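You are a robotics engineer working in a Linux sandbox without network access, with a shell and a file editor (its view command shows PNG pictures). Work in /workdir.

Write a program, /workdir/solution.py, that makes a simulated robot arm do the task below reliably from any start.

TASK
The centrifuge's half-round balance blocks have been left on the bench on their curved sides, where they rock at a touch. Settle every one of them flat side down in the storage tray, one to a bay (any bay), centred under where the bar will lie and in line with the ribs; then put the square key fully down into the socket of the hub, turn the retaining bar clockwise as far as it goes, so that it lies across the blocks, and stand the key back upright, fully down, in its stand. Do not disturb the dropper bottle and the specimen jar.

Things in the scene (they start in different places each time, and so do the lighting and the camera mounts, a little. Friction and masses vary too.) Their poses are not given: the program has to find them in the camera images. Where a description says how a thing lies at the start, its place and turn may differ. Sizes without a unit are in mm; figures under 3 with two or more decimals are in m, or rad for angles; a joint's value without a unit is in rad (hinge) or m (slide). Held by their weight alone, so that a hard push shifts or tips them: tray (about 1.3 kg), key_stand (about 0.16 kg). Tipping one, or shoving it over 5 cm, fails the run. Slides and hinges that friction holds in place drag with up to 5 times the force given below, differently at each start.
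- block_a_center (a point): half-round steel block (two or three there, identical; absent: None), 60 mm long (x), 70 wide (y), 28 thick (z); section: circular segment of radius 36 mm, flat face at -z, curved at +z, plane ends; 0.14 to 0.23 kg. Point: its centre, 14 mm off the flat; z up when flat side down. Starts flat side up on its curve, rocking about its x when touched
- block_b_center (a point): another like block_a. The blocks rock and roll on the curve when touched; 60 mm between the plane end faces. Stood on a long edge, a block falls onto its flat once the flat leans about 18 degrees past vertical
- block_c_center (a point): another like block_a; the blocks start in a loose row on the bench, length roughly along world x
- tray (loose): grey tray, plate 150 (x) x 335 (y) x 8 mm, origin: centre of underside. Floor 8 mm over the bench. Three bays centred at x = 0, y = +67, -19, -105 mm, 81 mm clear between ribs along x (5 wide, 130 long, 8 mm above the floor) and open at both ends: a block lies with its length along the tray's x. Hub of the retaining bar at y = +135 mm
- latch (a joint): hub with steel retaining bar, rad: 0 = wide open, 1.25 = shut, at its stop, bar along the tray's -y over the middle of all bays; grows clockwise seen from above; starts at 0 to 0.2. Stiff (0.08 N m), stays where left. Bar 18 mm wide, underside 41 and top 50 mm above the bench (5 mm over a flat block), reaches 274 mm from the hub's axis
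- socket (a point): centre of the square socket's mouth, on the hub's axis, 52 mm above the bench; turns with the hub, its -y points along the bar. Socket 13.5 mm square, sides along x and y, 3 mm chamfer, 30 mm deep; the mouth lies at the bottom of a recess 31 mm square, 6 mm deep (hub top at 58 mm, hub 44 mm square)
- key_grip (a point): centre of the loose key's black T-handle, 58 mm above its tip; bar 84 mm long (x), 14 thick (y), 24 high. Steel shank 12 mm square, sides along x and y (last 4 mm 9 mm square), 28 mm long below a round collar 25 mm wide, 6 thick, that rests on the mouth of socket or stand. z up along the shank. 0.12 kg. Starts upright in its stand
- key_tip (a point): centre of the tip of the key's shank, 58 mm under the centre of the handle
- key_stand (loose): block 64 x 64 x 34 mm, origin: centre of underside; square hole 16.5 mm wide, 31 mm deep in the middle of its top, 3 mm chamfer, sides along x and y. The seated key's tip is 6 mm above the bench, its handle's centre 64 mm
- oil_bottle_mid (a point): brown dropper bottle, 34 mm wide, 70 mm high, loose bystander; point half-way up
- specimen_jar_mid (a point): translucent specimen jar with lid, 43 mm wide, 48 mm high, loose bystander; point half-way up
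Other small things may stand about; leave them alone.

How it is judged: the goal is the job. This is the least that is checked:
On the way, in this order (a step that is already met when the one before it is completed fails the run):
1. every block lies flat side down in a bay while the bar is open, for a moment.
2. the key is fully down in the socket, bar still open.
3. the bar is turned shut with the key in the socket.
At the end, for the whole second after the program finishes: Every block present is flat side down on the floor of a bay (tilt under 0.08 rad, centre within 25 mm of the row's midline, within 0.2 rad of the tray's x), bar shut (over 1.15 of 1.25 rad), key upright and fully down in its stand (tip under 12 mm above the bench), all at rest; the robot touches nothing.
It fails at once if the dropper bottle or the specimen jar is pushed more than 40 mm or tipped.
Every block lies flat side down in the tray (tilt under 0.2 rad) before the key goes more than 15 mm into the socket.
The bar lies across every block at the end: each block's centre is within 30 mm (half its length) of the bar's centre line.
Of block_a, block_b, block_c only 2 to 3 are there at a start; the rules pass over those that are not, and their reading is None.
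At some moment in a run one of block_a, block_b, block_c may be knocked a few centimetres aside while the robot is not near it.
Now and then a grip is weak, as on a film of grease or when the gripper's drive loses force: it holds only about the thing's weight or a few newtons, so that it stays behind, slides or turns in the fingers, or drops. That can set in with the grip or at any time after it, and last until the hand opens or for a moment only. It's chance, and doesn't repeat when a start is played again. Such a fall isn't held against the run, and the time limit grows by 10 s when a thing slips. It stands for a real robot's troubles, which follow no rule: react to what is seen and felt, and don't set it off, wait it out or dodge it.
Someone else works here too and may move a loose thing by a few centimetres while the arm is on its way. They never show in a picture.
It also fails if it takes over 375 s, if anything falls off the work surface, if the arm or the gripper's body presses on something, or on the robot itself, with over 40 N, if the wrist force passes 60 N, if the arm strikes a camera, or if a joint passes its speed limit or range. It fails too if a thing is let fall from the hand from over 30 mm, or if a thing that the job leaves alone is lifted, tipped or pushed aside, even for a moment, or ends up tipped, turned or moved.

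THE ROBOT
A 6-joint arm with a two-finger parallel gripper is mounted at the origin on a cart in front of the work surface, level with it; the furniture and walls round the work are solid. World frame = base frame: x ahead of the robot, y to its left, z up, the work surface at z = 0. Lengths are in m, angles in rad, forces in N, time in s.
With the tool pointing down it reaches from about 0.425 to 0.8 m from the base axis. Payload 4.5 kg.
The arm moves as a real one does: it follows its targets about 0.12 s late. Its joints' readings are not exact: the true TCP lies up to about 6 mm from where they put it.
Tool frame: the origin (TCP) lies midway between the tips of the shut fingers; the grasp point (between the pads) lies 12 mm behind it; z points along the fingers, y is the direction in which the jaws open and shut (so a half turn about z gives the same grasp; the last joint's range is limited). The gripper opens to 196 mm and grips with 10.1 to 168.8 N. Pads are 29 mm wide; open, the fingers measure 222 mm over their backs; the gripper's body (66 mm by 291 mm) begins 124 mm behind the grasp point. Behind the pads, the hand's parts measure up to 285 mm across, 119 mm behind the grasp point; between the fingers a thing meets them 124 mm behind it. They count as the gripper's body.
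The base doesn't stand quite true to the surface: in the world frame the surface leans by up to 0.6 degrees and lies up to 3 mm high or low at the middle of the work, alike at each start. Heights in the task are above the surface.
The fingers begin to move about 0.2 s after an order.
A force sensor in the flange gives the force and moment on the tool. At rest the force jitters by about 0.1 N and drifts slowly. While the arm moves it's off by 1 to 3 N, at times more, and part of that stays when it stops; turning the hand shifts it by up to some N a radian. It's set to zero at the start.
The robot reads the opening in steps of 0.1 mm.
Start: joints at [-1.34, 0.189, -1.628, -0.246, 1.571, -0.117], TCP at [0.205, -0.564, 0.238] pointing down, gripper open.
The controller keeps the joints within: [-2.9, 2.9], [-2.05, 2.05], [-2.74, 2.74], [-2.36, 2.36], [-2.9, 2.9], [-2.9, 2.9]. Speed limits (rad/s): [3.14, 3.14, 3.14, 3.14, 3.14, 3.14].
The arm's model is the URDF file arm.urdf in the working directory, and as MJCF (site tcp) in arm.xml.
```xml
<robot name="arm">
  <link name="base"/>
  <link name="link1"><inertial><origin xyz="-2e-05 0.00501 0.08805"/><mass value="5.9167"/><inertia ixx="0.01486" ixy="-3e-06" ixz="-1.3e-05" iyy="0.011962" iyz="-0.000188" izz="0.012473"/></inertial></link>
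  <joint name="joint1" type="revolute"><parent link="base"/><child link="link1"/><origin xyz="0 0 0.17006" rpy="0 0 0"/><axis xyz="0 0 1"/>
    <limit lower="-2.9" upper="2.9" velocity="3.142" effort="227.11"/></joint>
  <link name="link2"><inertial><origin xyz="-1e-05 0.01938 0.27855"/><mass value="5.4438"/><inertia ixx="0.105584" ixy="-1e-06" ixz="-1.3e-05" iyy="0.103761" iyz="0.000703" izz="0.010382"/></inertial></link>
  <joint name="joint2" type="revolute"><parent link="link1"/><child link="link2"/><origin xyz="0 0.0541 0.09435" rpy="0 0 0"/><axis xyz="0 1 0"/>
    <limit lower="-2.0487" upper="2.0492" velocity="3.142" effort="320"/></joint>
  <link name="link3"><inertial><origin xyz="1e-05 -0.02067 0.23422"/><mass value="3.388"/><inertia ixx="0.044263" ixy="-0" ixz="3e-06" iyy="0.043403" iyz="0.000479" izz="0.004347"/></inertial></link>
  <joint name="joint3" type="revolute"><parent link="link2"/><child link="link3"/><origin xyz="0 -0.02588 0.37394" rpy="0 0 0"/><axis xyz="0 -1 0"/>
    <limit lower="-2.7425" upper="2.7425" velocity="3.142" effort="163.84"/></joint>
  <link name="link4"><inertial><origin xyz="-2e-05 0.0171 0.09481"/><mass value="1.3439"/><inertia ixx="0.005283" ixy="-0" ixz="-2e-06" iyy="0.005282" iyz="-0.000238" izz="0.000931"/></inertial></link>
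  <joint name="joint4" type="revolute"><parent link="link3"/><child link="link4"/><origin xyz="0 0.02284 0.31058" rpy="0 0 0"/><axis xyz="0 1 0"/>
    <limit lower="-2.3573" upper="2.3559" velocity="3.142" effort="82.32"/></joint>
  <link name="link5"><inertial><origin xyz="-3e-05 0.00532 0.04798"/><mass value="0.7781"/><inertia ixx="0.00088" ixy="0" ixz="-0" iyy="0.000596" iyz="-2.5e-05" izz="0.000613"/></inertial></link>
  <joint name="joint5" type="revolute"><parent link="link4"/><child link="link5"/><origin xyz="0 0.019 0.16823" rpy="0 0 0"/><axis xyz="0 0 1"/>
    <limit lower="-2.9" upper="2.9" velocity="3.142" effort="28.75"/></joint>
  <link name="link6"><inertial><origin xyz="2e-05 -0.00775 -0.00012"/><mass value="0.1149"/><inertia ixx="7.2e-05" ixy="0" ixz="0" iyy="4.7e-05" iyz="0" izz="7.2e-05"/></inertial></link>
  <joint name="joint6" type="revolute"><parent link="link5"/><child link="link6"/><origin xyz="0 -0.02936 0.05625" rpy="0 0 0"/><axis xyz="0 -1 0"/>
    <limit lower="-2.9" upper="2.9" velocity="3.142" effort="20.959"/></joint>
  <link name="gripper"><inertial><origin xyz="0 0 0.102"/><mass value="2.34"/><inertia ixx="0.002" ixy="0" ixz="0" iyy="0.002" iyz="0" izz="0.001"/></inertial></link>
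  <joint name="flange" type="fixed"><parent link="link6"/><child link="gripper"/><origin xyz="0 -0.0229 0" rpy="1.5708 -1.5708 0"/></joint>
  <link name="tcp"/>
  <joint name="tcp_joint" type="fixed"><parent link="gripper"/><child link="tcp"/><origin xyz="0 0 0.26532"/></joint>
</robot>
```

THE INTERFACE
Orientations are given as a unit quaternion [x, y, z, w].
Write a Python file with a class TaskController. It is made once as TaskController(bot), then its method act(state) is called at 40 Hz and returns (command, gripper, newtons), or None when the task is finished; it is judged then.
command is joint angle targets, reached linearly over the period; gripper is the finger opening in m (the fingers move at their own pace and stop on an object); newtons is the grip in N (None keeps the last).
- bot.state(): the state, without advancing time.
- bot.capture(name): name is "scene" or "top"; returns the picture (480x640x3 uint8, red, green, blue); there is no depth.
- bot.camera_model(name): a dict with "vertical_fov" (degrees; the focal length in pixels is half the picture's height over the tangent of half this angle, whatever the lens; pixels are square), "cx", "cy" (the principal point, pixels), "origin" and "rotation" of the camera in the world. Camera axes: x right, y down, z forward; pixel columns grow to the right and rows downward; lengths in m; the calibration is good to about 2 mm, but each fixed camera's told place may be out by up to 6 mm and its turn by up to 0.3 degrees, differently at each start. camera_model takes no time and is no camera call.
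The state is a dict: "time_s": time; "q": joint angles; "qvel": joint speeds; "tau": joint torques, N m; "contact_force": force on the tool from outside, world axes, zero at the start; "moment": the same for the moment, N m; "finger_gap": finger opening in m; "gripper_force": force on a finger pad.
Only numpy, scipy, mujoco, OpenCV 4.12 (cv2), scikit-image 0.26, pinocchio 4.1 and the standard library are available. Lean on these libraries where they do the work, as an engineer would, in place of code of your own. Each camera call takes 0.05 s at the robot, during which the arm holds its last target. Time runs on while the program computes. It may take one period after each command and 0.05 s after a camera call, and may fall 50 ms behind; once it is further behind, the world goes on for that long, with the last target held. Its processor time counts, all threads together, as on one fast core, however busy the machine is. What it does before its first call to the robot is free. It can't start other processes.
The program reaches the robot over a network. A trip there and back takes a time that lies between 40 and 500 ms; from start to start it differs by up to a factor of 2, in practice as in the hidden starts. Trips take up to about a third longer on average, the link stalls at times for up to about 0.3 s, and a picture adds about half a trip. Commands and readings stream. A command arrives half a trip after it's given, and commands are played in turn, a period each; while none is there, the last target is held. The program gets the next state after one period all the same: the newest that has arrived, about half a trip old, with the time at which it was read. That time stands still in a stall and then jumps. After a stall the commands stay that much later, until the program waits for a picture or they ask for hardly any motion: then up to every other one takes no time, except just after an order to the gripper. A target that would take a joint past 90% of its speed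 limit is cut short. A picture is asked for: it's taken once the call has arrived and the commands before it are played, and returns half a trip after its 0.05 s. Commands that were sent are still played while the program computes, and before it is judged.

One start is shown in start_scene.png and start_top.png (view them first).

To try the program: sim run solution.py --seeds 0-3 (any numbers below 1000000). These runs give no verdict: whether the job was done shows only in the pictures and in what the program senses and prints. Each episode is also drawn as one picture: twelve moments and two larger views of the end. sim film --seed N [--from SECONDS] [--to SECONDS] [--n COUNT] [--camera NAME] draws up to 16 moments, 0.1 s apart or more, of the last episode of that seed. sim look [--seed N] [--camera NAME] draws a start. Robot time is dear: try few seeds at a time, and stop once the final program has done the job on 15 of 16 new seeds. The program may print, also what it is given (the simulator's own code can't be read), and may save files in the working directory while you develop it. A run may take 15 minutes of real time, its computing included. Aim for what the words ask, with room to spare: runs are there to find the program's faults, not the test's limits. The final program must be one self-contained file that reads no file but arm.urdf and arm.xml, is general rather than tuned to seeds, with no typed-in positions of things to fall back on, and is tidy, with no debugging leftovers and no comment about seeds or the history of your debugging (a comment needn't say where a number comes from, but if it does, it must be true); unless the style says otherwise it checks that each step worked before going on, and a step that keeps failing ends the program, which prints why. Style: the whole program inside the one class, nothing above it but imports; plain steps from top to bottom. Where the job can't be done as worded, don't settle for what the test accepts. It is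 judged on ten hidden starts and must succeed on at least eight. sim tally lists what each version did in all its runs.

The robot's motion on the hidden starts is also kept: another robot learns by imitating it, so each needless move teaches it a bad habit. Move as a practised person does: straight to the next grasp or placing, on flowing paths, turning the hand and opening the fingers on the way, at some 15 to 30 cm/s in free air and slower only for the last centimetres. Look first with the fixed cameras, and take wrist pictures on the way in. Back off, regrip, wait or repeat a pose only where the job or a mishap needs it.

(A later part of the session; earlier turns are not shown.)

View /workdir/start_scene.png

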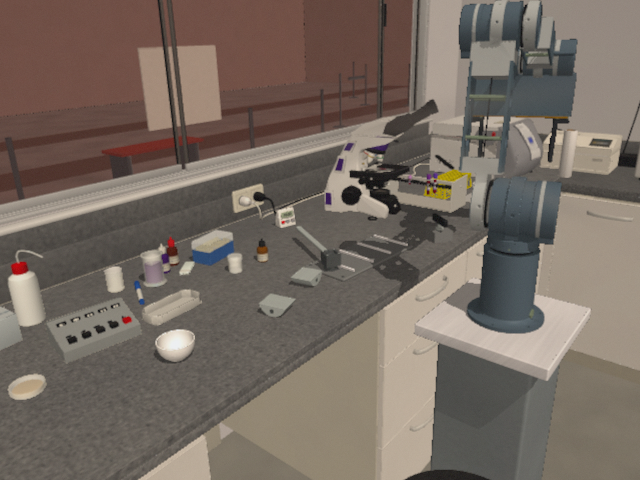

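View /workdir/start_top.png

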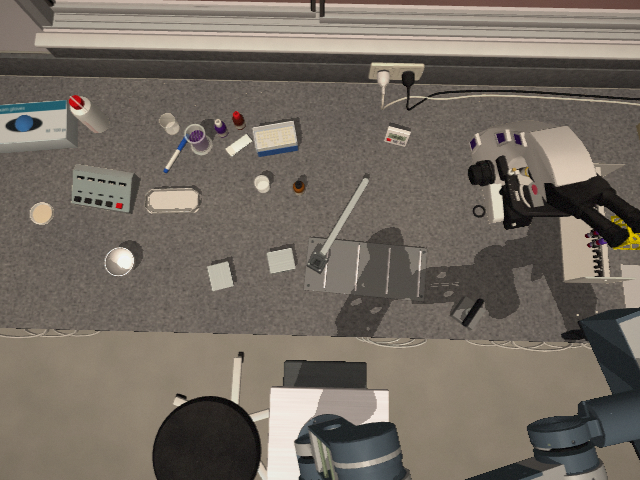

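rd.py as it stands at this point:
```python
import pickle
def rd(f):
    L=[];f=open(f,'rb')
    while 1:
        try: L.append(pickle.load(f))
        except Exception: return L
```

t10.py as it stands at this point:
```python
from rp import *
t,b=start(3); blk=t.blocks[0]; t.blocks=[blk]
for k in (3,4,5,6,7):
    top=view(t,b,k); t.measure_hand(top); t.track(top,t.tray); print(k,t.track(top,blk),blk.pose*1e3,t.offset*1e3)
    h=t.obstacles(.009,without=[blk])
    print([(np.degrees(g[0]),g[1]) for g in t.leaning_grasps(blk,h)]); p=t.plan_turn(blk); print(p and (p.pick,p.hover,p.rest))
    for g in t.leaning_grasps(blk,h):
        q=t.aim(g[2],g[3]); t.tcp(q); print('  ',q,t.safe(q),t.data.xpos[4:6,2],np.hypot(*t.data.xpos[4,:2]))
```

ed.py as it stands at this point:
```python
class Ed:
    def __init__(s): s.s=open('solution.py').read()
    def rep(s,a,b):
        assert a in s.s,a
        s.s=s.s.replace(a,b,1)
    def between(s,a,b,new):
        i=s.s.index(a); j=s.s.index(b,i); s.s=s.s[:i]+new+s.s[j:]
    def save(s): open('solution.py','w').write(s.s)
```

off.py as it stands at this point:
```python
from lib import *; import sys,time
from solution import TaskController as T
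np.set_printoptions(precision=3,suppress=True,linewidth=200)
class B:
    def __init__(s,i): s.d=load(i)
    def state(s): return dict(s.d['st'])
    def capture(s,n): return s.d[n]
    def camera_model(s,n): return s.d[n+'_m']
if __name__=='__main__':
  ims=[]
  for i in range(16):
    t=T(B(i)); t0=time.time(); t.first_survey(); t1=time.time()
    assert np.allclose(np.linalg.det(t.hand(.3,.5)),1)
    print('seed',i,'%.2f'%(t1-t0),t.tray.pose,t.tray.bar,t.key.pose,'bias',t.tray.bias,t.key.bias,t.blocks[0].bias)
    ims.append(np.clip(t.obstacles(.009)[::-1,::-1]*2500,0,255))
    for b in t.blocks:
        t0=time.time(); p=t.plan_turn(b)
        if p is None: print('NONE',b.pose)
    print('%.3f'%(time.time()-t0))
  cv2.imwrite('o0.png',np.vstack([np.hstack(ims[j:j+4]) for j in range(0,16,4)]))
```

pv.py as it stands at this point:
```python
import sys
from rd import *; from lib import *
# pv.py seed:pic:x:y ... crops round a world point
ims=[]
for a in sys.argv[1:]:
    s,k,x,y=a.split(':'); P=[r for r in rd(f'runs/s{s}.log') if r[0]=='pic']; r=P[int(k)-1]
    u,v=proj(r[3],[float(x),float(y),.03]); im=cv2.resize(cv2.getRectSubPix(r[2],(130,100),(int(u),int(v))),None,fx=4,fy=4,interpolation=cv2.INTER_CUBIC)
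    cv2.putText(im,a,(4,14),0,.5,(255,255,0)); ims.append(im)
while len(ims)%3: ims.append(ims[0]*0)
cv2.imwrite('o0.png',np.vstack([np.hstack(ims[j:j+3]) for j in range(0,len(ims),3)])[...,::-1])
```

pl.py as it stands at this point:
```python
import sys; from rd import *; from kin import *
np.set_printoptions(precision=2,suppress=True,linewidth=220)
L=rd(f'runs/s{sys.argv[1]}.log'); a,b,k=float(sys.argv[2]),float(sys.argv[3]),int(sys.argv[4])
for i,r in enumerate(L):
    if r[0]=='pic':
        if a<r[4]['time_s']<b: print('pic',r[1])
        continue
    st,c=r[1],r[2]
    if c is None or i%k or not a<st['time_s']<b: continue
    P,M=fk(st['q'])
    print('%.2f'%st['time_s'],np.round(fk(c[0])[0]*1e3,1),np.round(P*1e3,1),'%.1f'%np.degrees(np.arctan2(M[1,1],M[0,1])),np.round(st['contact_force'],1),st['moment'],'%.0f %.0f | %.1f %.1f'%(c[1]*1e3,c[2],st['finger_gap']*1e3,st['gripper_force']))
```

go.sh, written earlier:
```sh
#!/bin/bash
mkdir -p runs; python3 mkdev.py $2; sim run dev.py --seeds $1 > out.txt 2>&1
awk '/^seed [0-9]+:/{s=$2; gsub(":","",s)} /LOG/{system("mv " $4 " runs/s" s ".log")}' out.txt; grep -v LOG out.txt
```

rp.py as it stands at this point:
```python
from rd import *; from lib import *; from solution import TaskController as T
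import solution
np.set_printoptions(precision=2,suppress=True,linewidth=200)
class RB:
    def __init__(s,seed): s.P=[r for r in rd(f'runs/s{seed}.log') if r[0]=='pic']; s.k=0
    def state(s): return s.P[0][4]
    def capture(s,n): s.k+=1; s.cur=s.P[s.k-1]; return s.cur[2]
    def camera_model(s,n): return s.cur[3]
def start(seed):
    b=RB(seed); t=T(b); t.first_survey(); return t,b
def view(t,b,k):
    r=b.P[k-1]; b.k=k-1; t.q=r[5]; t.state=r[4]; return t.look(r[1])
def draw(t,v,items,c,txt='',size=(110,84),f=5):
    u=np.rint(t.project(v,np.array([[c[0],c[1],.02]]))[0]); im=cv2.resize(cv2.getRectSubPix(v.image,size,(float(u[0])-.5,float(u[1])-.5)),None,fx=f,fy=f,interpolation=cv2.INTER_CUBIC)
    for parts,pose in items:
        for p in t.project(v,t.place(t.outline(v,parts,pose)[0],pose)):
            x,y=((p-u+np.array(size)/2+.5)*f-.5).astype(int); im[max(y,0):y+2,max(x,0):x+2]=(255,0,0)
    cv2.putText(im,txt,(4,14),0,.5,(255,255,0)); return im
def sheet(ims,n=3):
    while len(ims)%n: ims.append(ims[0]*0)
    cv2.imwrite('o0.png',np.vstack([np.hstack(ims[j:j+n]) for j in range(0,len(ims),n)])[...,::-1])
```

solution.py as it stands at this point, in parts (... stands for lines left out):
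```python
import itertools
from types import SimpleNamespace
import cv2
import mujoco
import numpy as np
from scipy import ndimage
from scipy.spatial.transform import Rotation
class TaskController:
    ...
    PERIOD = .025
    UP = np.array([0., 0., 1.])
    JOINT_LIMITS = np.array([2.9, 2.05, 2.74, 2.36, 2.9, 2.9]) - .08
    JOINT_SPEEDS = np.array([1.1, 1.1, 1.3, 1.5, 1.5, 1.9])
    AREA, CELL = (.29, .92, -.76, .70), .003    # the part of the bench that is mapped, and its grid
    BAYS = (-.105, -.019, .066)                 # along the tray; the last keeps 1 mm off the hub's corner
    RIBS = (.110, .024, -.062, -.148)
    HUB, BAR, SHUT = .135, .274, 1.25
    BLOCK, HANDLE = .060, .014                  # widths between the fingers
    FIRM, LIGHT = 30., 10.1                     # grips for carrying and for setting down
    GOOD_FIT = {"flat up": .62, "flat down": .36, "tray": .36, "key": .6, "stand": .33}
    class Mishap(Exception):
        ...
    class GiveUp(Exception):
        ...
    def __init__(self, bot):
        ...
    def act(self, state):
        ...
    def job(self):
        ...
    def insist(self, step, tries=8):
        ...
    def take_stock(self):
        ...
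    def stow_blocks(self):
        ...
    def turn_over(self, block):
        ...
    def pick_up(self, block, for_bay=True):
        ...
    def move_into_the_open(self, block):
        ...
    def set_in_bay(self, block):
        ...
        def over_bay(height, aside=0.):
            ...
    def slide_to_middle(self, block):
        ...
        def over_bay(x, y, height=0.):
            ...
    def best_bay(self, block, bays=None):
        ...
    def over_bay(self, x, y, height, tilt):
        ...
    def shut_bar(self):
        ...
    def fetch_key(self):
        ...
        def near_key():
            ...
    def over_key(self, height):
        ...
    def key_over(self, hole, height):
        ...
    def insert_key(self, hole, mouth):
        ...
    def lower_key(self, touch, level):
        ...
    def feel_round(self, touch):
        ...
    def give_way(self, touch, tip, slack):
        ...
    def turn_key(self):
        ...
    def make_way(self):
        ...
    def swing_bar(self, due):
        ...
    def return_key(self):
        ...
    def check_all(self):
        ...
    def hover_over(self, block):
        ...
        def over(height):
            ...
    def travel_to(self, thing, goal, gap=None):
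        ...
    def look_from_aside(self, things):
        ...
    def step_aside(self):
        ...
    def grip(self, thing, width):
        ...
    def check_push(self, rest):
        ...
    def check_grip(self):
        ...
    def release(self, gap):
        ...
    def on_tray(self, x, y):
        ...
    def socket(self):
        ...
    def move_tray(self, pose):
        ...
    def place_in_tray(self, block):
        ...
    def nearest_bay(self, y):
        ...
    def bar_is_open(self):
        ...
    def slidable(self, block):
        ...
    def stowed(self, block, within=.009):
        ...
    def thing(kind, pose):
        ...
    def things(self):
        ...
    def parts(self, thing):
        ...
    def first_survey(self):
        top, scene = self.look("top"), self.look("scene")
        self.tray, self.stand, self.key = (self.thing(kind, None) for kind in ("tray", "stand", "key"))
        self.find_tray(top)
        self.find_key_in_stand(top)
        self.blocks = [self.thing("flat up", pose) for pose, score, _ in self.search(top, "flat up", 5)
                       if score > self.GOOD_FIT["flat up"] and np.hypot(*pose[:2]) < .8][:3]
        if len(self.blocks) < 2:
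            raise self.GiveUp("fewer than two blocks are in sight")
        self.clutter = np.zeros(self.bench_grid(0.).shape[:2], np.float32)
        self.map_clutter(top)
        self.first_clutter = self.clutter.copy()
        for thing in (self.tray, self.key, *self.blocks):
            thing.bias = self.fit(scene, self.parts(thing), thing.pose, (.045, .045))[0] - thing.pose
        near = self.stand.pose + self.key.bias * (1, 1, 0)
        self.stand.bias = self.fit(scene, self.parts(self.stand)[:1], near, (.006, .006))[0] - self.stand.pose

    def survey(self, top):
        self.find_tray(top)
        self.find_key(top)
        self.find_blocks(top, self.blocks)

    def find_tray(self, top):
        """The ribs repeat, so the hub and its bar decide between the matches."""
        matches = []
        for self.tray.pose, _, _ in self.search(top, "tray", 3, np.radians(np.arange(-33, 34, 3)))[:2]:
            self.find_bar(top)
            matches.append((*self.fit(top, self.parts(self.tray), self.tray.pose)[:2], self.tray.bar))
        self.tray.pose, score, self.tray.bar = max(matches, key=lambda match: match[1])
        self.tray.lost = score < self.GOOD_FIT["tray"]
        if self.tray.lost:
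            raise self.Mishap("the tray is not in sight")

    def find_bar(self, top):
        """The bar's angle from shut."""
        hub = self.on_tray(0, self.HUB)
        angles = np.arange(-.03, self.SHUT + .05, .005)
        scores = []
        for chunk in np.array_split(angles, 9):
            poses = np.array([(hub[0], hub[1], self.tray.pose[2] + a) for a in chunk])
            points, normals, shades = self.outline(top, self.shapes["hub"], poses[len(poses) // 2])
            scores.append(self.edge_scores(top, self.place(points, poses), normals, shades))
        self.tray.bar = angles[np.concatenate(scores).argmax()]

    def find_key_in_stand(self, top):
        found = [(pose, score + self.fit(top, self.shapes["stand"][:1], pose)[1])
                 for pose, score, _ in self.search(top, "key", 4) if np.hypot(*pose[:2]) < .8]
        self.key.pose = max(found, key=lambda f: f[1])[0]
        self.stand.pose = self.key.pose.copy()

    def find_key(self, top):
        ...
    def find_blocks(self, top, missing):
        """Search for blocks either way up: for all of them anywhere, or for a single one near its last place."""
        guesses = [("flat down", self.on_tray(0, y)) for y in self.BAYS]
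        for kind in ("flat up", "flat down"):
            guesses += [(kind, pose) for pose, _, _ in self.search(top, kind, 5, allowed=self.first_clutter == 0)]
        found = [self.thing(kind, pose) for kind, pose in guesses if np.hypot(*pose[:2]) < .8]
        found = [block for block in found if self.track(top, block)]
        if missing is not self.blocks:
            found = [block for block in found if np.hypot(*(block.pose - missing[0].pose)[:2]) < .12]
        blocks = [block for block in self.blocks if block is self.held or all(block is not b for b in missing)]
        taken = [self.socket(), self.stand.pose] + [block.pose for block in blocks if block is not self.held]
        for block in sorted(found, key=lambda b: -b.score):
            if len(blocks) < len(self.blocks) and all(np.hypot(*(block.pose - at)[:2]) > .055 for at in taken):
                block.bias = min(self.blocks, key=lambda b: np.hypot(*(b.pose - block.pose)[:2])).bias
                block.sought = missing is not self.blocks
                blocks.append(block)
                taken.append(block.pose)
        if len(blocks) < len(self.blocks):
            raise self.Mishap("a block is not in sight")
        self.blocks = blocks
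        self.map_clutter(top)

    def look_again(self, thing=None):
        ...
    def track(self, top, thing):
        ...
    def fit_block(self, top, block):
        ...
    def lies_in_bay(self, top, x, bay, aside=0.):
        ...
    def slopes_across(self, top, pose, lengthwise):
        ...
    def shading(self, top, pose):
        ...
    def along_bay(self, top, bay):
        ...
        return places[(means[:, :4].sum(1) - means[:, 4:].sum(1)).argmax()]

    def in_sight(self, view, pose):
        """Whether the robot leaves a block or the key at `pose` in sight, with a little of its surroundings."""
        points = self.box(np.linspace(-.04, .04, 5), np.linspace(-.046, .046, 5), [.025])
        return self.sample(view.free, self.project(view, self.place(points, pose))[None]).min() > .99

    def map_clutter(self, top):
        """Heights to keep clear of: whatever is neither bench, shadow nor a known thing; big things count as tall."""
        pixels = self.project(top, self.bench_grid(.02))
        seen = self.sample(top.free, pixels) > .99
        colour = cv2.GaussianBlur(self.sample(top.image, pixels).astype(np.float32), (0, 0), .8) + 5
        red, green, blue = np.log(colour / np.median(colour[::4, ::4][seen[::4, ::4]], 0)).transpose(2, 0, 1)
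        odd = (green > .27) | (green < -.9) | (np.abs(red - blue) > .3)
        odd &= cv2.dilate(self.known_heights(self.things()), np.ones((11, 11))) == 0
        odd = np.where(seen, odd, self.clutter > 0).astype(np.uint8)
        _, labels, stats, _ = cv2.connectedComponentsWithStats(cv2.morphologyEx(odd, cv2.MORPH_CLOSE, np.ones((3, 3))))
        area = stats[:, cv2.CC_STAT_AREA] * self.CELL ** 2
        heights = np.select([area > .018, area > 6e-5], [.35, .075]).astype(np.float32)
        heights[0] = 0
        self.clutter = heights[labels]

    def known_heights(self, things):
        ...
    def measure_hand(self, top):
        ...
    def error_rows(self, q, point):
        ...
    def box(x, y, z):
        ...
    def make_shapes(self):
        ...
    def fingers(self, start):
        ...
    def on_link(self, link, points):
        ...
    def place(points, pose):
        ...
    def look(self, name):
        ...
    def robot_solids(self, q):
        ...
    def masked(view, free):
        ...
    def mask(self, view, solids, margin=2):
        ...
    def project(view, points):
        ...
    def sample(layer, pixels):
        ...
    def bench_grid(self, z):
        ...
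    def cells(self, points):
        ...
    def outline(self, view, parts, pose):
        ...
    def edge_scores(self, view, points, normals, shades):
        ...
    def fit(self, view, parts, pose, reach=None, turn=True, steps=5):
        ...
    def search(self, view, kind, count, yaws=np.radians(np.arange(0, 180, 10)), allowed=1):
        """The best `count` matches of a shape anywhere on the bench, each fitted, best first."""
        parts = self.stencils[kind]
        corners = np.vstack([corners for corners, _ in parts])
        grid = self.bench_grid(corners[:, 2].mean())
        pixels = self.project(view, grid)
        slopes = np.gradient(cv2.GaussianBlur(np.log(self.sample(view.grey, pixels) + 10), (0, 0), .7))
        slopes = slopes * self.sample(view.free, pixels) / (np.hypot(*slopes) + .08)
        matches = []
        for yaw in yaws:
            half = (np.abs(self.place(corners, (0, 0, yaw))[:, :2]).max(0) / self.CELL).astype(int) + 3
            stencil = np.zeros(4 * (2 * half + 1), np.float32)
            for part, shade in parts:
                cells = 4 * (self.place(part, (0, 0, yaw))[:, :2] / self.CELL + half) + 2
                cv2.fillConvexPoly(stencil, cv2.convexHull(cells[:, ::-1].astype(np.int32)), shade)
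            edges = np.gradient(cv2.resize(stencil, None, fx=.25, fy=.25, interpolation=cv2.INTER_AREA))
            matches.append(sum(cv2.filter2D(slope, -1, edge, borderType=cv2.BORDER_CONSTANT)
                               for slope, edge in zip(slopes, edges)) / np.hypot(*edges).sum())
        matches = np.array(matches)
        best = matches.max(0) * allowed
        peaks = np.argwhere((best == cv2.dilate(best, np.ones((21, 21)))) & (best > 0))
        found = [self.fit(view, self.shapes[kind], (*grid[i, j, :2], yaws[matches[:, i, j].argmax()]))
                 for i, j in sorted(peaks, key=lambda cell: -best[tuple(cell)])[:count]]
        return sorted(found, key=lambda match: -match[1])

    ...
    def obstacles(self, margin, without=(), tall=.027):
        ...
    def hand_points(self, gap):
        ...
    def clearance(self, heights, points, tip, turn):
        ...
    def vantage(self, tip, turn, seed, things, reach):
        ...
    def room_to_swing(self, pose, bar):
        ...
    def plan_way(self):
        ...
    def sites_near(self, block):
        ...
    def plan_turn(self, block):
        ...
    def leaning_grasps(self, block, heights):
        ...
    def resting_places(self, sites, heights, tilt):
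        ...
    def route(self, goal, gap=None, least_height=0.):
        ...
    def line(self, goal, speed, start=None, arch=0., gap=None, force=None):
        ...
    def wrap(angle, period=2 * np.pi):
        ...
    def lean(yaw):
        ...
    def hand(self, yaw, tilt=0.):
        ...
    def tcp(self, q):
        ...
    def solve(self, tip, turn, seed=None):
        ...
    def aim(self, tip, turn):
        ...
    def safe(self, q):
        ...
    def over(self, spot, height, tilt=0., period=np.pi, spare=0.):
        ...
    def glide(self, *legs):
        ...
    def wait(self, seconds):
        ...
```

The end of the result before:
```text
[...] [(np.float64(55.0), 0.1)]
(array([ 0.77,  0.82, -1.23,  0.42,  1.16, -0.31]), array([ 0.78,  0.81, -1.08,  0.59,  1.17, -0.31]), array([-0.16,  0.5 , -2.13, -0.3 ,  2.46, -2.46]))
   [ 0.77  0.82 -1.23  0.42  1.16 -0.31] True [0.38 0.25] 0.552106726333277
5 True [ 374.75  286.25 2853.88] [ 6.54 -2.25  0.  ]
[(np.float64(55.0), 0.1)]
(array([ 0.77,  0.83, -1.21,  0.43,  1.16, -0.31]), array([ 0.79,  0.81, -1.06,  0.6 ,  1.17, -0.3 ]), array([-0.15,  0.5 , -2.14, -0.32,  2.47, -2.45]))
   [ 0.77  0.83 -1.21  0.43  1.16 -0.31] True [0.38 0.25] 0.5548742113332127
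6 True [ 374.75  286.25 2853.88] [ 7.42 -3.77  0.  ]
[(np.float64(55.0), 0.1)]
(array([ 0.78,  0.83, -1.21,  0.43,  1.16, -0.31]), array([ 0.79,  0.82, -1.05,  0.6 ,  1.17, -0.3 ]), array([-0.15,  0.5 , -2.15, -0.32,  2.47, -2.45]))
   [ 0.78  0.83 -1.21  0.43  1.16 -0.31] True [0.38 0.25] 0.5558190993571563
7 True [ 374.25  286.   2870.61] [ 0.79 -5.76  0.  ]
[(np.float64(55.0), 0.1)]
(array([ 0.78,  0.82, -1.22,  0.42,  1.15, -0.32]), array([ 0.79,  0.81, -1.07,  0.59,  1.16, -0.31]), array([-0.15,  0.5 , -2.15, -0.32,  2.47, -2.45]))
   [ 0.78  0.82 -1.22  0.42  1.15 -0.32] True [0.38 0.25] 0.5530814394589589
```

```bash
cd /workdir && cat > replay.py <<'E'
from rd import *; import numpy as np, cv2
def replay(seed,cls,until):
    L=rd(f'runs/s{seed}.log'); P=[r for r in L if r[0]=='pic']; S=[r for r in L if r[0]=='st']
    class Bot:
        k=0
        def state(s): return P[0][4] if s.k==0 else P[s.k-1][4]
        def capture(s,n): s.k+=1; return P[s.k-1][2]
        def camera_model(s,n): return P[max(s.k-1,0)][3]
    b=Bot(); t=cls(b)
    for r in S:
        t.act(r[1])
        if b.k>=until: break
    return t
E
cat > t10.py <<'E'
from replay import *; import dev
dev.Spy.put=lambda *a:None
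t=replay(3,dev.TaskController,7); blk=[b for b in t.blocks if b.kind=='flat up'][0]
print(blk.pose,[b.pose for b in t.blocks]); h=t.obstacles(.009,without=[blk])
print([(np.degrees(g[0]),g[1]) for g in t.leaning_grasps(blk,h)],t.plan_turn(blk))
cv2.imwrite('o0.png',cv2.resize(np.clip(h[::-1,::-1]*2500,0,255).astype(np.uint8),None,fx=2,fy=2))
E
python3 t10.py
```

View /workdir/o0.png

```text
10.5 p4 pick [-0.0606     inf  0.3557]
12.8 p4 hold 0.011
20.9 p7 stow_blocks: there is no room to turn a block over
[0.3743 0.286  2.8706] [array([0.3743, 0.286 , 2.8706]), array([ 0.5753, -0.1969,  0.0701])]
[] None
```

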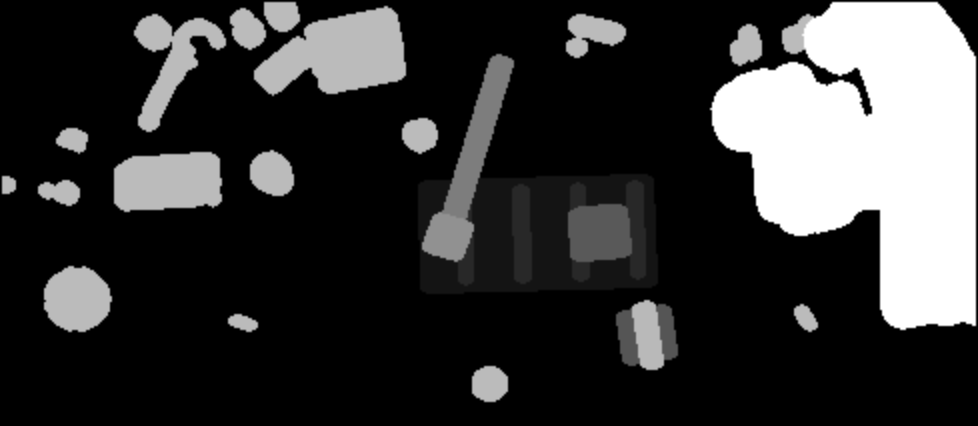

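```bash
cd /workdir && cat > p1.py <<'E'
from ed import *
e=Ed()
e.rep('''    def map_clutter(self, top):
        """Heights to keep clear of: whatever is neither bench, shadow nor a known thing; big things count as tall."""''',
'''    def map_clutter(self, top, arm_is_away=False):
        """Heights to keep clear of: whatever is neither bench, shadow nor a known thing; big things count as tall."""''')
e.rep('''        odd = (green > .27) | (green < -.9) | (np.abs(red - blue) > .3)
''','''        odd = (green > .27) | (green < -.9) | (np.abs(red - blue) > .3)
        if not arm_is_away:    # its shadow may fall anywhere, and its outline is not exact
            seen = ndimage.binary_erosion(seen, iterations=3, border_value=1) & ((green > -.5) | (red - blue > .4))
''')
e.rep("        self.map_clutter(top)\n        self.first_clutter","        self.map_clutter(top, arm_is_away=True)\n        self.first_clutter")
e.between("    def find_tray(self","    def find_bar(",'''    def find_tray(self, top):
        """The ribs repeat, so the hub and its bar decide between the matches."""
        if self.tray.pose is None:
            guesses = [pose for pose, _, _ in self.search(top, "tray", 4, np.radians(np.arange(-33, 34, 3)))]
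        else:
            guesses = [self.fit(top, self.parts(self.tray)[:-1], self.tray.pose, (.06, .06))[0]]
        matches = []
        for self.tray.pose in guesses:
            self.find_bar(top)
            matches.append((*self.fit(top, self.parts(self.tray), self.tray.pose)[:2], self.tray.bar))
        self.tray.pose, score, self.tray.bar = max(matches, key=lambda match: match[1])
        self.tray.lost = score < self.GOOD_FIT["tray"]
        if self.tray.lost:
            raise self.Mishap("the tray is not in sight")

''')
e.rep("        best = matches.max(0) * allowed\n","        best = matches.max(0) * allowed * (np.hypot(grid[..., 0], grid[..., 1]) < .8)\n")
e.rep('"""The best `count` matches of a shape anywhere on the bench, each fitted, best first."""','"""The best `count` matches of a shape anywhere within reach, each fitted, best first."""')
e.rep(''' and np.hypot(*pose[:2]) < .8][:3]''','''][:3]''')
e.rep('''        found = [(pose, score + self.fit(top, self.shapes["stand"][:1], pose)[1])
                 for pose, score, _ in self.search(top, "key", 4) if np.hypot(*pose[:2]) < .8]''','''        found = [(pose, score + self.fit(top, self.shapes["stand"][:1], pose)[1])
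                 for pose, score, _ in self.search(top, "key", 4)]''')
e.rep(" for kind, pose in guesses if np.hypot(*pose[:2]) < .8]"," for kind, pose in guesses]")
e.save()
E
python3 p1.py; cat > t11.py <<'E'
from off import *
for i in range(16):
    t=T(B(i)); t.first_survey(); top=t.top
    f=lambda k,n,*a:np.array([s for _,s,_ in t.search(top,k,n,*a)])
    print(i,t.tray.pose,'%.2f'%t.fit(top,t.parts(t.tray),t.tray.pose)[1],f('tray',4,np.radians(np.arange(-33,34,3))),t.key.pose,f('key',4),len(t.blocks),f('flat up',5))
E
python3 t11.py; ./go.sh 3 x2.py
```

```text
0 [ 0.661 -0.093 -0.194] 0.64 [0.604 0.521 0.43  0.365] [ 0.469 -0.284  0.139] [0.821 0.695 0.635 0.431] 2 [0.789 0.776 0.525 0.511 0.427]
1 [ 0.64  -0.087  0.176] 0.61 [0.59  0.488 0.412 0.321] [ 0.497 -0.209  2.751] [0.803 0.689 0.679 0.376] 2 [0.745 0.734 0.524 0.476 0.455]
2 [ 0.528 -0.29  -0.167] 0.62 [0.602 0.497 0.434 0.32 ] [ 0.365 -0.342  2.49 ] [0.8   0.685 0.678 0.653] 2 [0.777 0.776 0.57  0.462 0.403]
3 [ 0.587 -0.125  0.031] 0.53 [0.441 0.37  0.321 0.247] [ 0.422 -0.269  0.141] [0.795 0.636 0.439 0.394] 2 [0.767 0.756 0.548 0.53  0.493]
4 [ 0.611 -0.183 -0.168] 0.60 [0.547 0.454 0.392 0.325] [ 0.43  -0.068  0.279] [0.817 0.682 0.646 0.494] 3 [0.746 0.744 0.741 0.522 0.458]
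5 [ 0.611 -0.17  -0.086] 0.59 [0.521 0.447 0.387 0.288] [ 0.439 -0.284  2.875] [0.817 0.682 0.626 0.576] 2 [0.751 0.749 0.522 0.509 0.436]
6 [ 0.675 -0.115 -0.049] 0.55 [0.443 0.387 0.318 0.255] [ 0.462 -0.103  0.384] [0.76  0.587 0.572 0.373] 2 [0.762 0.756 0.508 0.478 0.47 ]
7 [ 0.608 -0.165 -0.108] 0.64 [0.604 0.494 0.449 0.287] [ 0.442 -0.215  0.482] [0.806 0.694 0.521 0.371] 2 [0.749 0.744 0.535 0.469 0.469]
8 [ 0.505 -0.222  0.113] 0.56 [0.456 0.402 0.318 0.269] [ 0.343 -0.294  2.461] [0.833 0.661 0.52  0.496] 2 [0.769 0.764 0.557 0.528 0.494]
9 [ 0.683 -0.174  0.111] 0.55 [0.442 0.383 0.297 0.161] [ 0.434 -0.146  2.716] [0.818 0.659 0.501 0.5  ] 3 [0.788 0.775 0.757 0.596 0.541]
10 [ 0.618 -0.198 -0.141] 0.59 [0.579 0.477 0.423 0.302] [ 0.48  -0.148 -0.018] [0.768 0.671 0.458 0.428] 3 [0.705 0.698 0.697 0.493 0.461]
11 [ 0.481 -0.301 -0.186] 0.64 [0.653 0.537 0.478 0.36 ] [ 0.334 -0.402  0.355] [0.801 0.673 0.657 0.647] 2 [0.77  0.762 0.511 0.49  0.444]
12 [ 0.585 -0.087 -0.131] 0.62 [0.567 0.473 0.397 0.323] [ 0.349 -0.269  0.18 ] [0.813 0.671 0.563 0.397] 3 [0.776 0.771 0.766 0.513 0.471]
13 [ 0.62  -0.167 -0.097] 0.63 [0.591 0.488 0.434 0.298] [ 0.386 -0.174  0.425] [0.753 0.612 0.437 0.364] 3 [0.764 0.76  0.76  0.5   0.466]
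14 [ 0.495 -0.271  0.143] 0.59 [0.544 0.459 0.376 0.311] [ 0.474 -0.029  0.529] [0.805 0.714 0.705 0.684] 2 [0.759 0.717 0.498 0.473 0.47 ]
15 [ 0.609 -0.167 -0.177] 0.53 [0.447 0.385 0.311 0.262] [ 0.452 -0.196  2.677] [0.743 0.604 0.593 0.541] 2 [0.757 0.749 0.523 0.503 0.463]
seed 3: ran (82.3 s, 1.01 s of it while the program computed)
  peaks (forces smoothed over 0.04 s; joint_speed as a share of its limit): {'wrist_N': 23.79, 'joint_speed': 0.6}; upsets: ['tray was moved 25 mm at 3.3 s', 'block_c knocked at 34.8 s']
  printed:
    10.6 p4 pick [-0.0604     inf  0.3557]
    12.9 p4 hold 0.011
    26.2 p8 pick [-0.1635     inf  0.3343]
    28.4 p8 hold 0.011
    61.8 p17 pick [-0.0872     inf -0.4504]
    62.9 p17 hold 0.019999999999999997
    65.7 p18 slide [-0.066 -0.019  0.   ]
    69.7 p18 slide [-0.0007 -0.092   0.0166]
    74.7 p19 slide [-0.      0.001  -0.0056]
    80.5 p20 Done: the blocks are under the bar and the key is in its stand.
seed 3 drawn, picture: /workdir/pics/film_66_3.png
1 run
```

```bash
cd /workdir && python3 pv.py 3:15:0.56:-0.15 3:17:0.56:-0.15 3:19:0.56:-0.15 3:20:0.56:-0.15; python3 pl.py 3 65.5 74.6 8
```

View /workdir/o0.png

```text
65.67 [ 502.4 -124.9   26. ] [ 502.7 -125.    26.3] -178.7 [ 0.9 -0.3  0.4] [-0.02 -0.02 -0.  ] 72 10 | 60.7 0.0
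65.85 [ 502.5 -124.9   27.8] [ 502.3 -124.8   25.8] -178.7 [ 0.5 -0.3  0.1] [-0.   -0.    0.01] 72 10 | 71.7 0.0
66.07 [ 502.8 -124.9   42.8] [ 502.3 -124.7   25.8] -178.7 [ 0.7 -0.3  0.1] [-0.    0.    0.01] 178 10 | 72.0 0.0
66.26 [ 513.3 -125.    68.6] [ 501.1 -124.3   26.6] -178.7 [-0.9 -0.1 -1.6] [-0.    0.02 -0.01] 178 10 | 72.0 0.0
66.48 [ 540.6 -124.6   74.5] [ 502.6 -124.7   44.8] -178.7 [-0.3  0.1 -2. ] [-0.01  0.08  0.01] 178 10 | 72.4 0.0
66.67 [ 547.3 -124.4   58.1] [ 515.8 -124.9   68.3] -178.7 [-1.6 -0.1  1.6] [-0.02  0.12  0.01] 178 10 | 106.9 0.0
66.84 [ 547.3 -124.4   42.1] [ 537.9 -125.    75.4] -178.7 [ 1.3 -0.   2.3] [-0.01 -0.18 -0.01] 178 10 | 143.8 0.0
67.08 [ 547.8 -124.3   26.8] [ 547.1 -124.5   57.5] -178.7 [ 0.7 -0.5  0.4] [-0.03 -0.05 -0.01] 178 10 | 177.3 0.0
67.28 [ 552.5 -124.2   19.4] [ 547.4 -124.4   41.2] -178.7 [-0.8 -0.9  0.2] [-0.02  0.01 -0.  ] 178 10 | 178.0 0.0
67.46 [ 556.1 -124.2   19. ] [ 547.9 -124.3   27.4] -178.7 [ 0.6 -1.2 -0.3] [-0.01  0.03  0.01] 178 10 | 178.0 0.0
67.46 [ 556.3 -124.2   19. ] [ 547.9 -124.3   27.4] -178.7 [ 0.6 -1.2 -0.3] [-0.01  0.03  0.01] 48 30 | 178.0 0.0
67.88 [ 556.3 -124.2   19. ] [ 554.7 -124.1   19.1] -178.7 [-0.4 -0.2 -0.7] [0.   0.04 0.  ] 48 30 | 178.0 0.0
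68.08 [ 556.3 -124.2   19. ] [ 556.4 -124.2   19.2] -178.7 [-0.1 -0.4  0.1] [ 0.   -0.    0.01] 48 30 | 178.0 0.0
68.27 [ 556.3 -124.2   19. ] [ 556.4 -124.1   19.1] -178.7 [-0.2 -0.   0. ] [-0.01  0.01  0.01] 48 30 | 169.0 0.0
68.48 [ 556.3 -124.2   19. ] [ 556.3 -124.2   19. ] -178.7 [-0.6 -0.8 -0.5] [-0.09  0.12 -0.01] 48 30 | 122.9 0.0
68.68 [ 556.3 -124.2   19. ] [ 556.3 -124.2   19. ] -178.7 [-0.3 -0.7 -0.5] [-0.09  0.09 -0.01] 48 30 | 78.5 0.0
68.88 [ 558.8 -124.1   19. ] [ 556.3 -124.1   19. ] -178.7 [ 0.1 -0.7 -0. ] [-0.05 -0.06  0.01] 48 30 | 59.8 30.0
69.09 [ 567.7 -124.    19. ] [ 556.3 -124.2   19. ] -178.7 [-0.8 -0.5  0.3] [-0.02  0.2   0.  ] 48 30 | 59.8 30.0
69.29 [ 568.2 -124.    19. ] [ 561.  -124.1   19. ] -178.7 [-0.7 -0.7  0.7] [-0.07  0.19  0.  ] 84 30 | 59.8 30.0
69.48 [ 568.2 -124.    19. ] [ 567.6 -124.    19. ] -178.7 [-0.4 -0.4  0.1] [-0.07  0.1   0.  ] 84 30 | 59.8 30.0
69.68 [ 568.2 -124.    19. ] [ 568.2 -124.    19. ] -178.7 [-0.2 -0.5 -0.4] [-0.01  0.    0.  ] 84 30 | 72.0 0.0
69.88 [ 568.3 -124.1   24.4] [ 568.2 -124.    19. ] -178.7 [-0.1 -0.5 -0.2] [-0.01  0.01  0.02] 89 30 | 83.8 0.0
70.09 [ 568.6 -128.4   46.4] [ 568.  -123.9   18.8] -178.7 [ 0.2 -0.5 -0.8] [-0.03 -0.02 -0.  ] 89 30 | 84.0 0.0
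70.27 [ 568.9 -159.4   72. ] [ 567.7 -123.8   25. ] -178.7 [ 1.3 -0.8 -1.5] [-0.02 -0.    0.01] 89 30 | 84.0 0.0
70.47 [ 568.6 -192.3   71.7] [ 568.9 -129.6   48. ] -178.7 [ 0.5  2.3 -1.3] [ 0.2  -0.   -0.01] 89 30 | 89.1 0.0
70.69 [ 568.6 -197.    55.7] [ 569.8 -162.9   72.3] -178.7 [ 0.5 -0.1  1.1] [-0.03 -0.02  0.01] 89 30 | 89.4 0.0
70.88 [ 568.6 -196.9   39.7] [ 569.  -190.5   71.4] -178.8 [ 0.5 -2.   0.6] [-0.23  0.03 -0.  ] 89 30 | 89.4 0.0
71.08 [ 568.6 -196.9   25. ] [ 568.8 -196.6   55.7] -178.7 [ 0.6 -0.3 -0.2] [-0.02  0.02  0.  ] 89 30 | 89.4 0.0
71.28 [ 568.6 -196.8   19.2] [ 568.7 -196.7   38.7] -178.7 [ 0.3 -0.9 -0.5] [-0.03  0.01 -0.  ] 89 30 | 89.4 0.0
71.47 [ 568.6 -196.8   19. ] [ 568.5 -196.7   25.5] -178.7 [ 0.7 -0.5  0. ] [-0.01 -0.   -0.01] 48 30 | 89.4 0.0
71.67 [ 568.6 -196.8   19. ] [ 568.5 -196.7   19.5] -178.7 [ 0.3 -0.3 -0.1] [-0.01  0.   -0.  ] 48 30 | 89.4 0.0
71.79 [ 568.6 -196.8   19. ] [ 568.7 -196.8   19.2] -178.7 [ 0.7 -0.5 -0. ] [-0.01  0.    0.  ] 48 30 | 89.4 0.0
72.07 [ 568.6 -197.5   19. ] [ 568.7 -196.9   19.1] -178.7 [ 0.4 -0.2  0.8] [ 0.   -0.02 -0.  ] 48 30 | 59.9 30.0
72.28 [ 569.  -206.8   19. ] [ 568.7 -196.9   19.1] -178.7 [ 0.4 -0.3  0.7] [ 0.01 -0.01 -0.  ] 48 30 | 59.9 30.0
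72.45 [ 569.1 -209.7   19. ] [ 568.6 -197.2   19. ] -178.7 [-0.1  1.   4.4] [ 0.36 -0.02  0.  ] 84 30 | 59.9 30.0
72.67 [ 569.1 -209.7   19. ] [ 568.9 -205.6   19. ] -178.7 [1.3 0.6 1. ] [0.1  0.02 0.01] 84 30 | 59.9 30.0
72.87 [ 569.1 -209.7   19. ] [ 569.  -209.6   18.9] -178.7 [0.2 0.9 1.5] [ 0.12  0.04 -0.01] 84 30 | 59.9 30.0
73.08 [ 569.1 -209.7   19.3] [ 568.8 -209.7   18.8] -178.7 [0.3 0.2 0.2] [-0.01  0.01 -0.01] 84 30 | 81.9 0.0
73.29 [ 569.1 -209.8   29.3] [ 569.  -209.7   18.9] -178.7 [ 0.1  0.1 -0.3] [ 0.   -0.01  0.  ] 84 30 | 84.0 0.0
73.47 [ 559.5 -215.9   54.7] [ 568.7 -209.6   18.8] -178.7 [ 0.4 -0.5 -1. ] [-0.01 -0.    0.01] 84 30 | 84.0 0.0
73.67 [ 524.  -237.5   80.7] [ 568.4 -209.7   29.6] -178.7 [ 0.6 -0.5 -1.2] [ 0.04 -0.04  0.  ] 84 30 | 84.0 0.0
73.87 [ 481.3 -263.2  101.5] [ 559.5 -216.7   54.7] -178.7 [ 1.6 -0.9 -1.6] [ 0.11 -0.22  0.01] 84 30 | 84.0 0.0
74.08 [ 437.6 -289.4  119.2] [ 522.7 -239.8   82.7] -178.7 [ 0.1  0.4 -2. ] [ 0.02 -0.03  0.01] 84 30 | 84.0 0.0
74.28 [ 396.7 -313.6  129.8] [ 481.9 -264.3  102.7] -178.7 [ 3.7 -0.4  0.4] [ 0.01 -0.01  0.01] 84 30 | 84.0 0.0
74.48 [ 381.8 -322.   130.1] [ 436.3 -291.8  120.9] -178.7 [ 1.  -1.4  1.3] [-0.01  0.03  0.01] 84 30 | 84.0 0.0
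```

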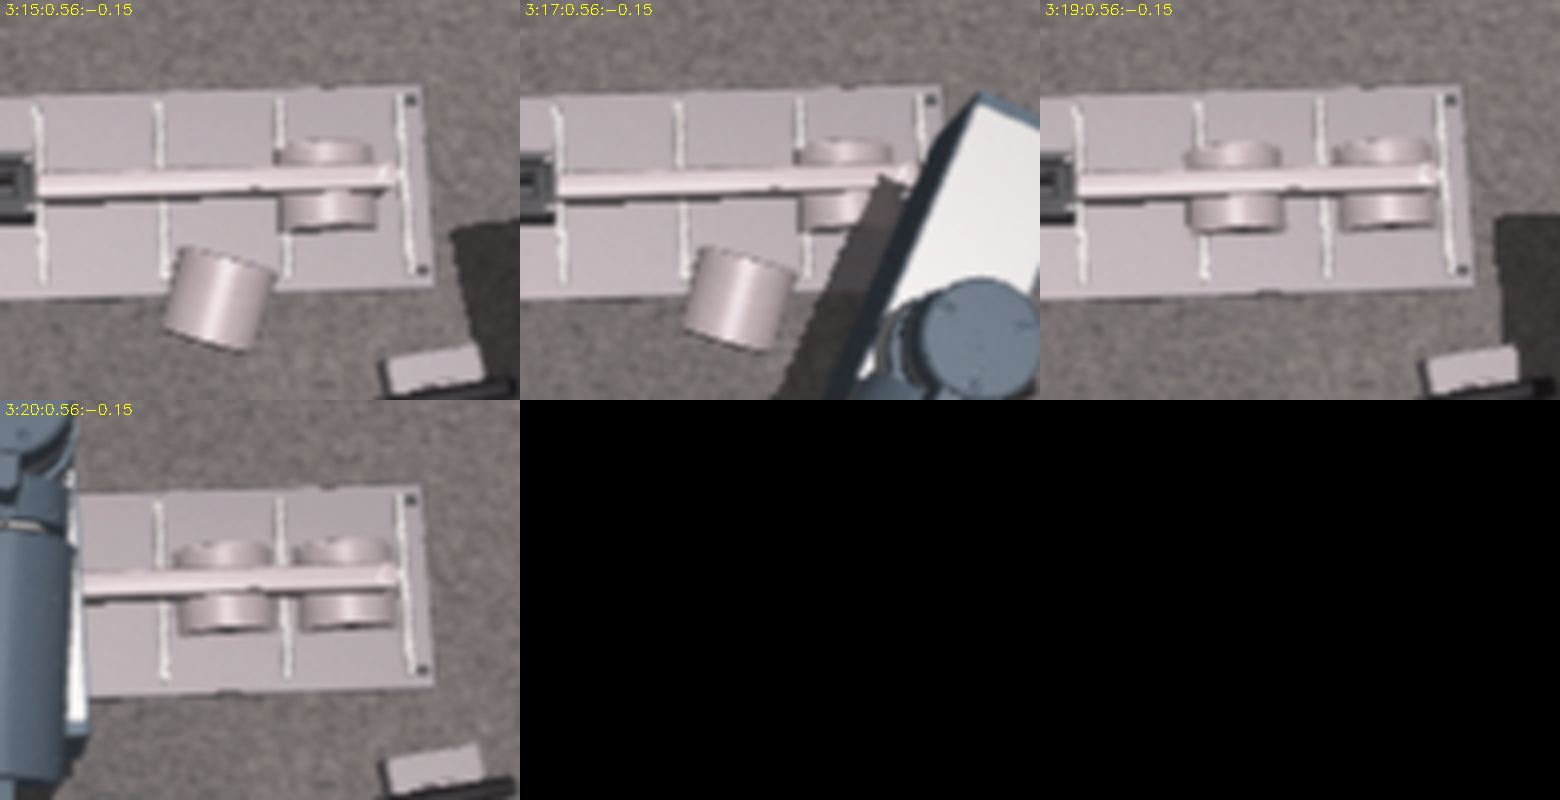

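```bash
cd /workdir && sim run solution.py --seeds 100-103
```

```text
seed 100: ran (83.86 s, 0.71 s of it while the program computed)
  peaks (forces smoothed over 0.04 s; joint_speed as a share of its limit): {'wrist_N': 21.99, 'joint_speed': 0.6}; upsets: ['block_c knocked at 13.5 s']
  printed:
    Done: the blocks are under the bar and the key is in its stand.
seed 101: ran (62.06 s, 0.77 s of it while the program computed)
  peaks (forces smoothed over 0.04 s; joint_speed as a share of its limit): {'wrist_N': 20.56, 'joint_speed': 0.6}; upsets: ['block_a knocked at 32.7 s']
  printed:
    Done: the blocks are under the bar and the key is in its stand.
seed 102: ran (58.27 s, 1.23 s of it while the program computed)
  peaks (forces smoothed over 0.04 s; joint_speed as a share of its limit): {'wrist_N': 56.48, 'joint_speed': 0.52}; upsets: ['tray was moved 26 mm at 3.7 s', 'block_b knocked at 13.9 s']
  printed:
    return_key: the key slipped out of the fingers
    return_key: the hand met something
    Done: the blocks are under the bar and the key is in its stand.
seed 103: ran (61.89 s, 0.75 s of it while the program computed)
  peaks (forces smoothed over 0.04 s; joint_speed as a share of its limit): {'wrist_N': 19.47, 'joint_speed': 0.6}; upsets: ['tray was moved 18 mm at 3.0 s', 'block_c knocked at 23.4 s']
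  printed:
    shut_bar: the key is not seen where it was
    Done: the blocks are under the bar and the key is in its stand.
seed 100 drawn, picture: /workdir/pics/film_70_100.png
seed 101 drawn, picture: /workdir/pics/film_70_101.png
seed 102 drawn, picture: /workdir/pics/film_70_102.png
seed 103 drawn, picture: /workdir/pics/film_70_103.png
4 run
```

View /workdir/pics/film_70_102.png

```bash
cd /workdir && sim film --seed 102 --from 42 --to 52 --n 16 --camera scene
```

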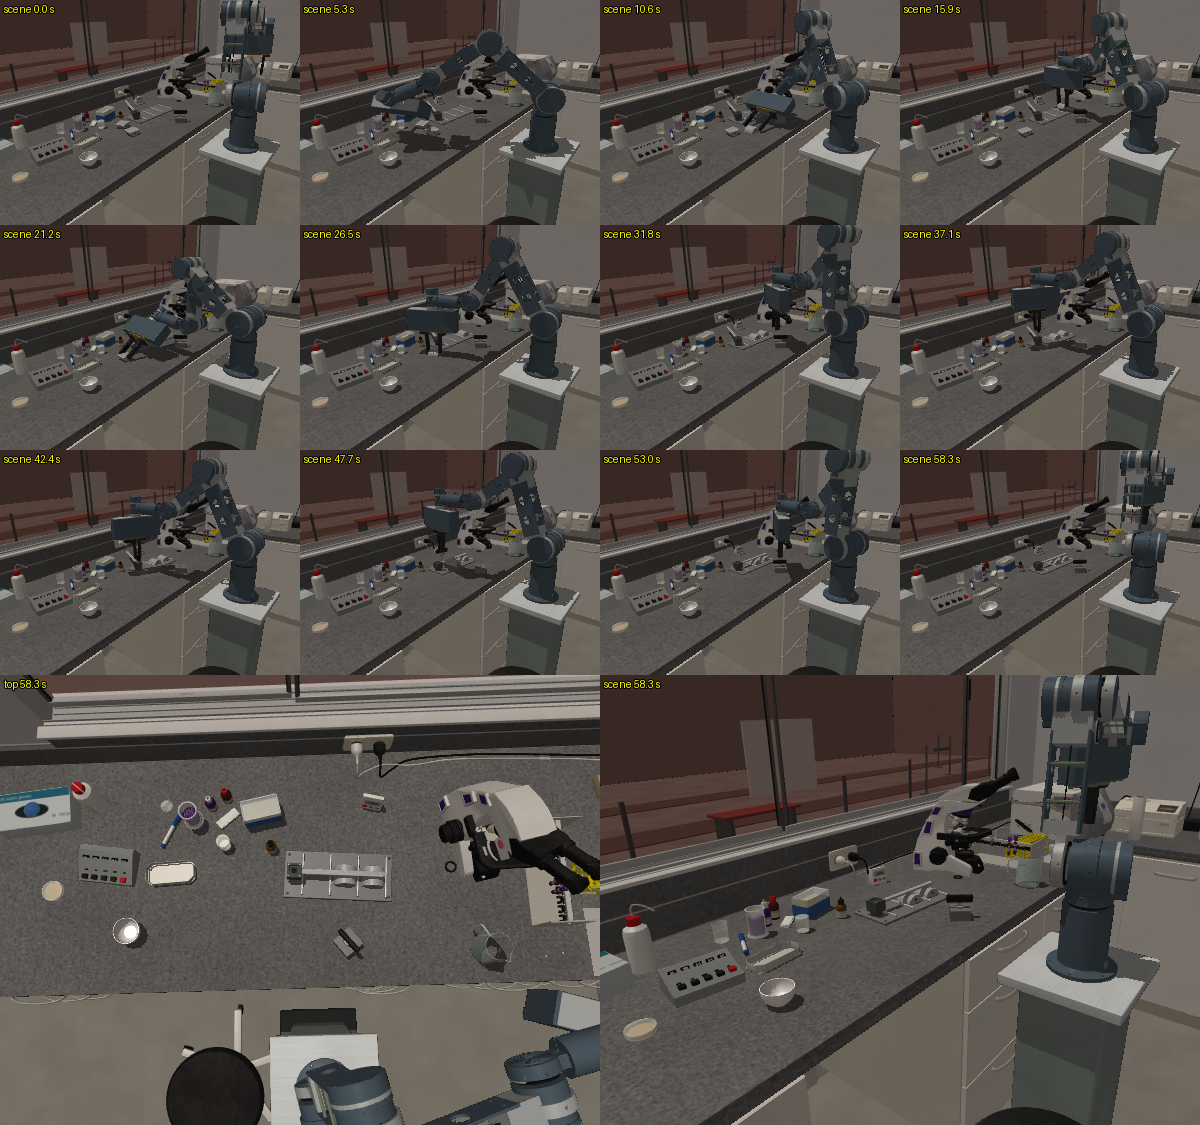

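```text
picture: /workdir/pics/part_4_102.png
```

```bash
cd /workdir && for t in 51.5 52.3 52.8 53.3 53.8 54.4; do sim film --seed 102 --from $t --to $t --n 1 --camera scene; done > f.txt; cat > crop.py <<'E'
import cv2,sys,numpy as np
x0,y0,w,h=map(int,sys.argv[1:5])
ims=[cv2.resize(cv2.imread(l.split()[-1])[y0:y0+h,x0:x0+w],None,fx=4,fy=4,interpolation=cv2.INTER_CUBIC) for l in open('f.txt') if 'png' in l]
cv2.imwrite('o0.png',np.vstack([np.hstack(ims[j:j+3]) for j in range(0,len(ims),3)]))
E
python3 crop.py 310 170 100 90
```

View /workdir/o0.png

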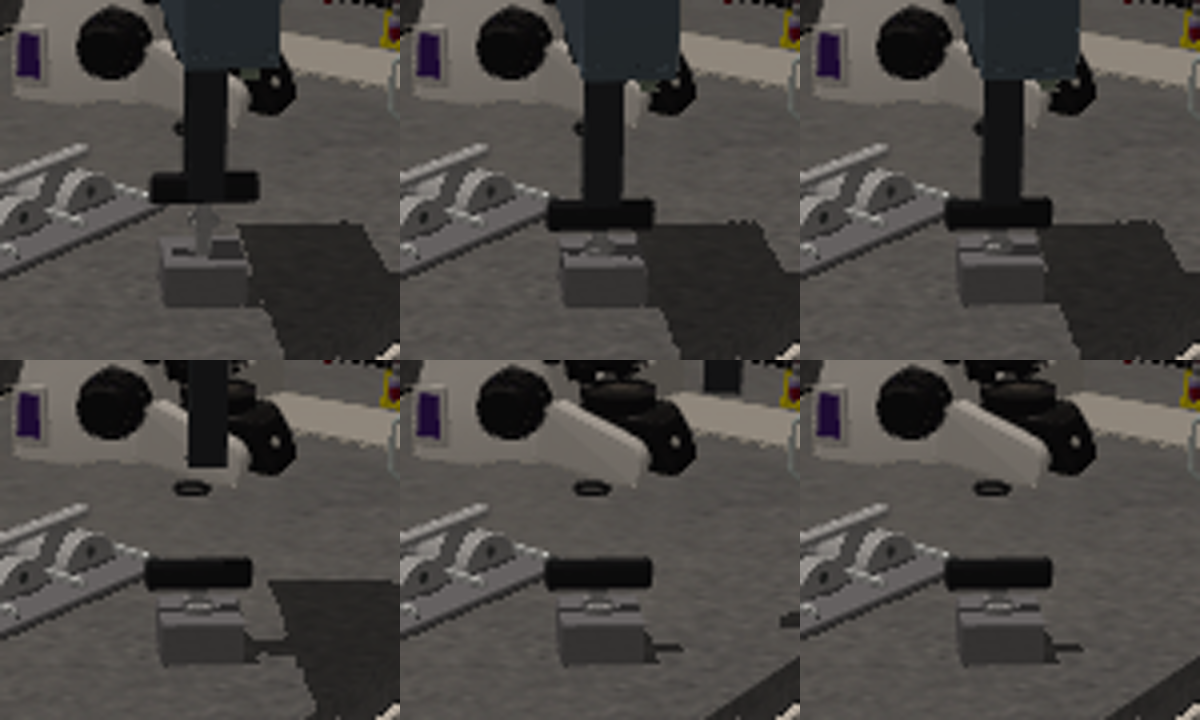

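```bash
cd /workdir && cat > x3.py <<'E'

class TaskController(TaskController):
    def job(s):
        s.first_survey()
        yield from s.travel_to(s.key, lambda: s.over_key(.092), .05)
        yield from s.glide(s.line(s.over_key(.058), .08))
        yield from s.grip(s.key,.014)
        for f in (30,10.1,60):
            for g in (.011,.012,.0125,.013,.0135):
                s.gap,s.force=g,f
                yield from s.wait(.6); print(f,g,s.state['finger_gap'],s.state['gripper_force'])
        # how shut-down fingers pass back over the handle
        for g in (.012,.0125):
            s.force=10.1
            yield from s.release(.03)
            yield from s.glide(s.line(s.over_key(.085), .08)); s.gap=g
            yield from s.wait(.7); F=[]
            for _ in s.glide(s.line(s.over_key(.070), .02)):
                yield; F.append(s.state['contact_force'][2])
            for _ in range(20):
                yield; F.append(s.state['contact_force'][2])
            print(g,np.round(F[::3],0),s.state['finger_gap'],s.state['gripper_force'])
E
./go.sh 1 x3.py
```

```text
seed 1: ran (22.32 s, 0.64 s of it while the program computed)
  peaks (forces smoothed over 0.04 s; joint_speed as a share of its limit): {'wrist_N': 25.75, 'joint_speed': 0.17}
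  printed:
    6.1 p4 30 0.011 0.013802 29.961308240890503
    6.7 p4 30 0.012 0.013936 6.00357323884964
    7.3 p4 30 0.0125 0.013802 29.999893605709076
    7.9 p4 30 0.013 0.013802 29.99970853328705
    8.5 p4 30 0.0135 0.013936 17.90672779083252
    9.0 p4 10.1 0.011 0.013936 10.099833458662033
    9.7 p4 10.1 0.012 0.013936 10.100070387125015
    10.3 p4 10.1 0.0125 0.013936 10.100367218255997
    10.9 p4 10.1 0.013 0.013936 10.100038647651672
    11.5 p4 10.1 0.0135 0.013936 10.099783390760422
    12.1 p4 60 0.011 0.013668 60.000019669532776
    12.7 p4 60 0.012 0.013668 59.999640583992004
    13.3 p4 60 0.0125 0.013802 53.72142791748047
    13.9 p4 60 0.013 0.013802 35.81271529197693
    14.5 p4 60 0.0135 0.013936 17.899276614189148
    17.7 p4 0.012 [-1. -0. -0. -0. -1. -1.  1.  0.  1.  0. -0.  1.  1.  0.  2. 11. 14. 16. 16. 16. 16. 16.] 0.012194 8.819026804271743
    20.9 p4 0.0125 [-0. -1. -0. -0. -0. -0. -0.  1. -0.  0. -0. -0.  0.  0.  7. 19. 24. 25. 23. 24. 24. 24.] 0.012462 10.262831313593779
seed 1 drawn, picture: /workdir/pics/film_71_1.png
1 run
```

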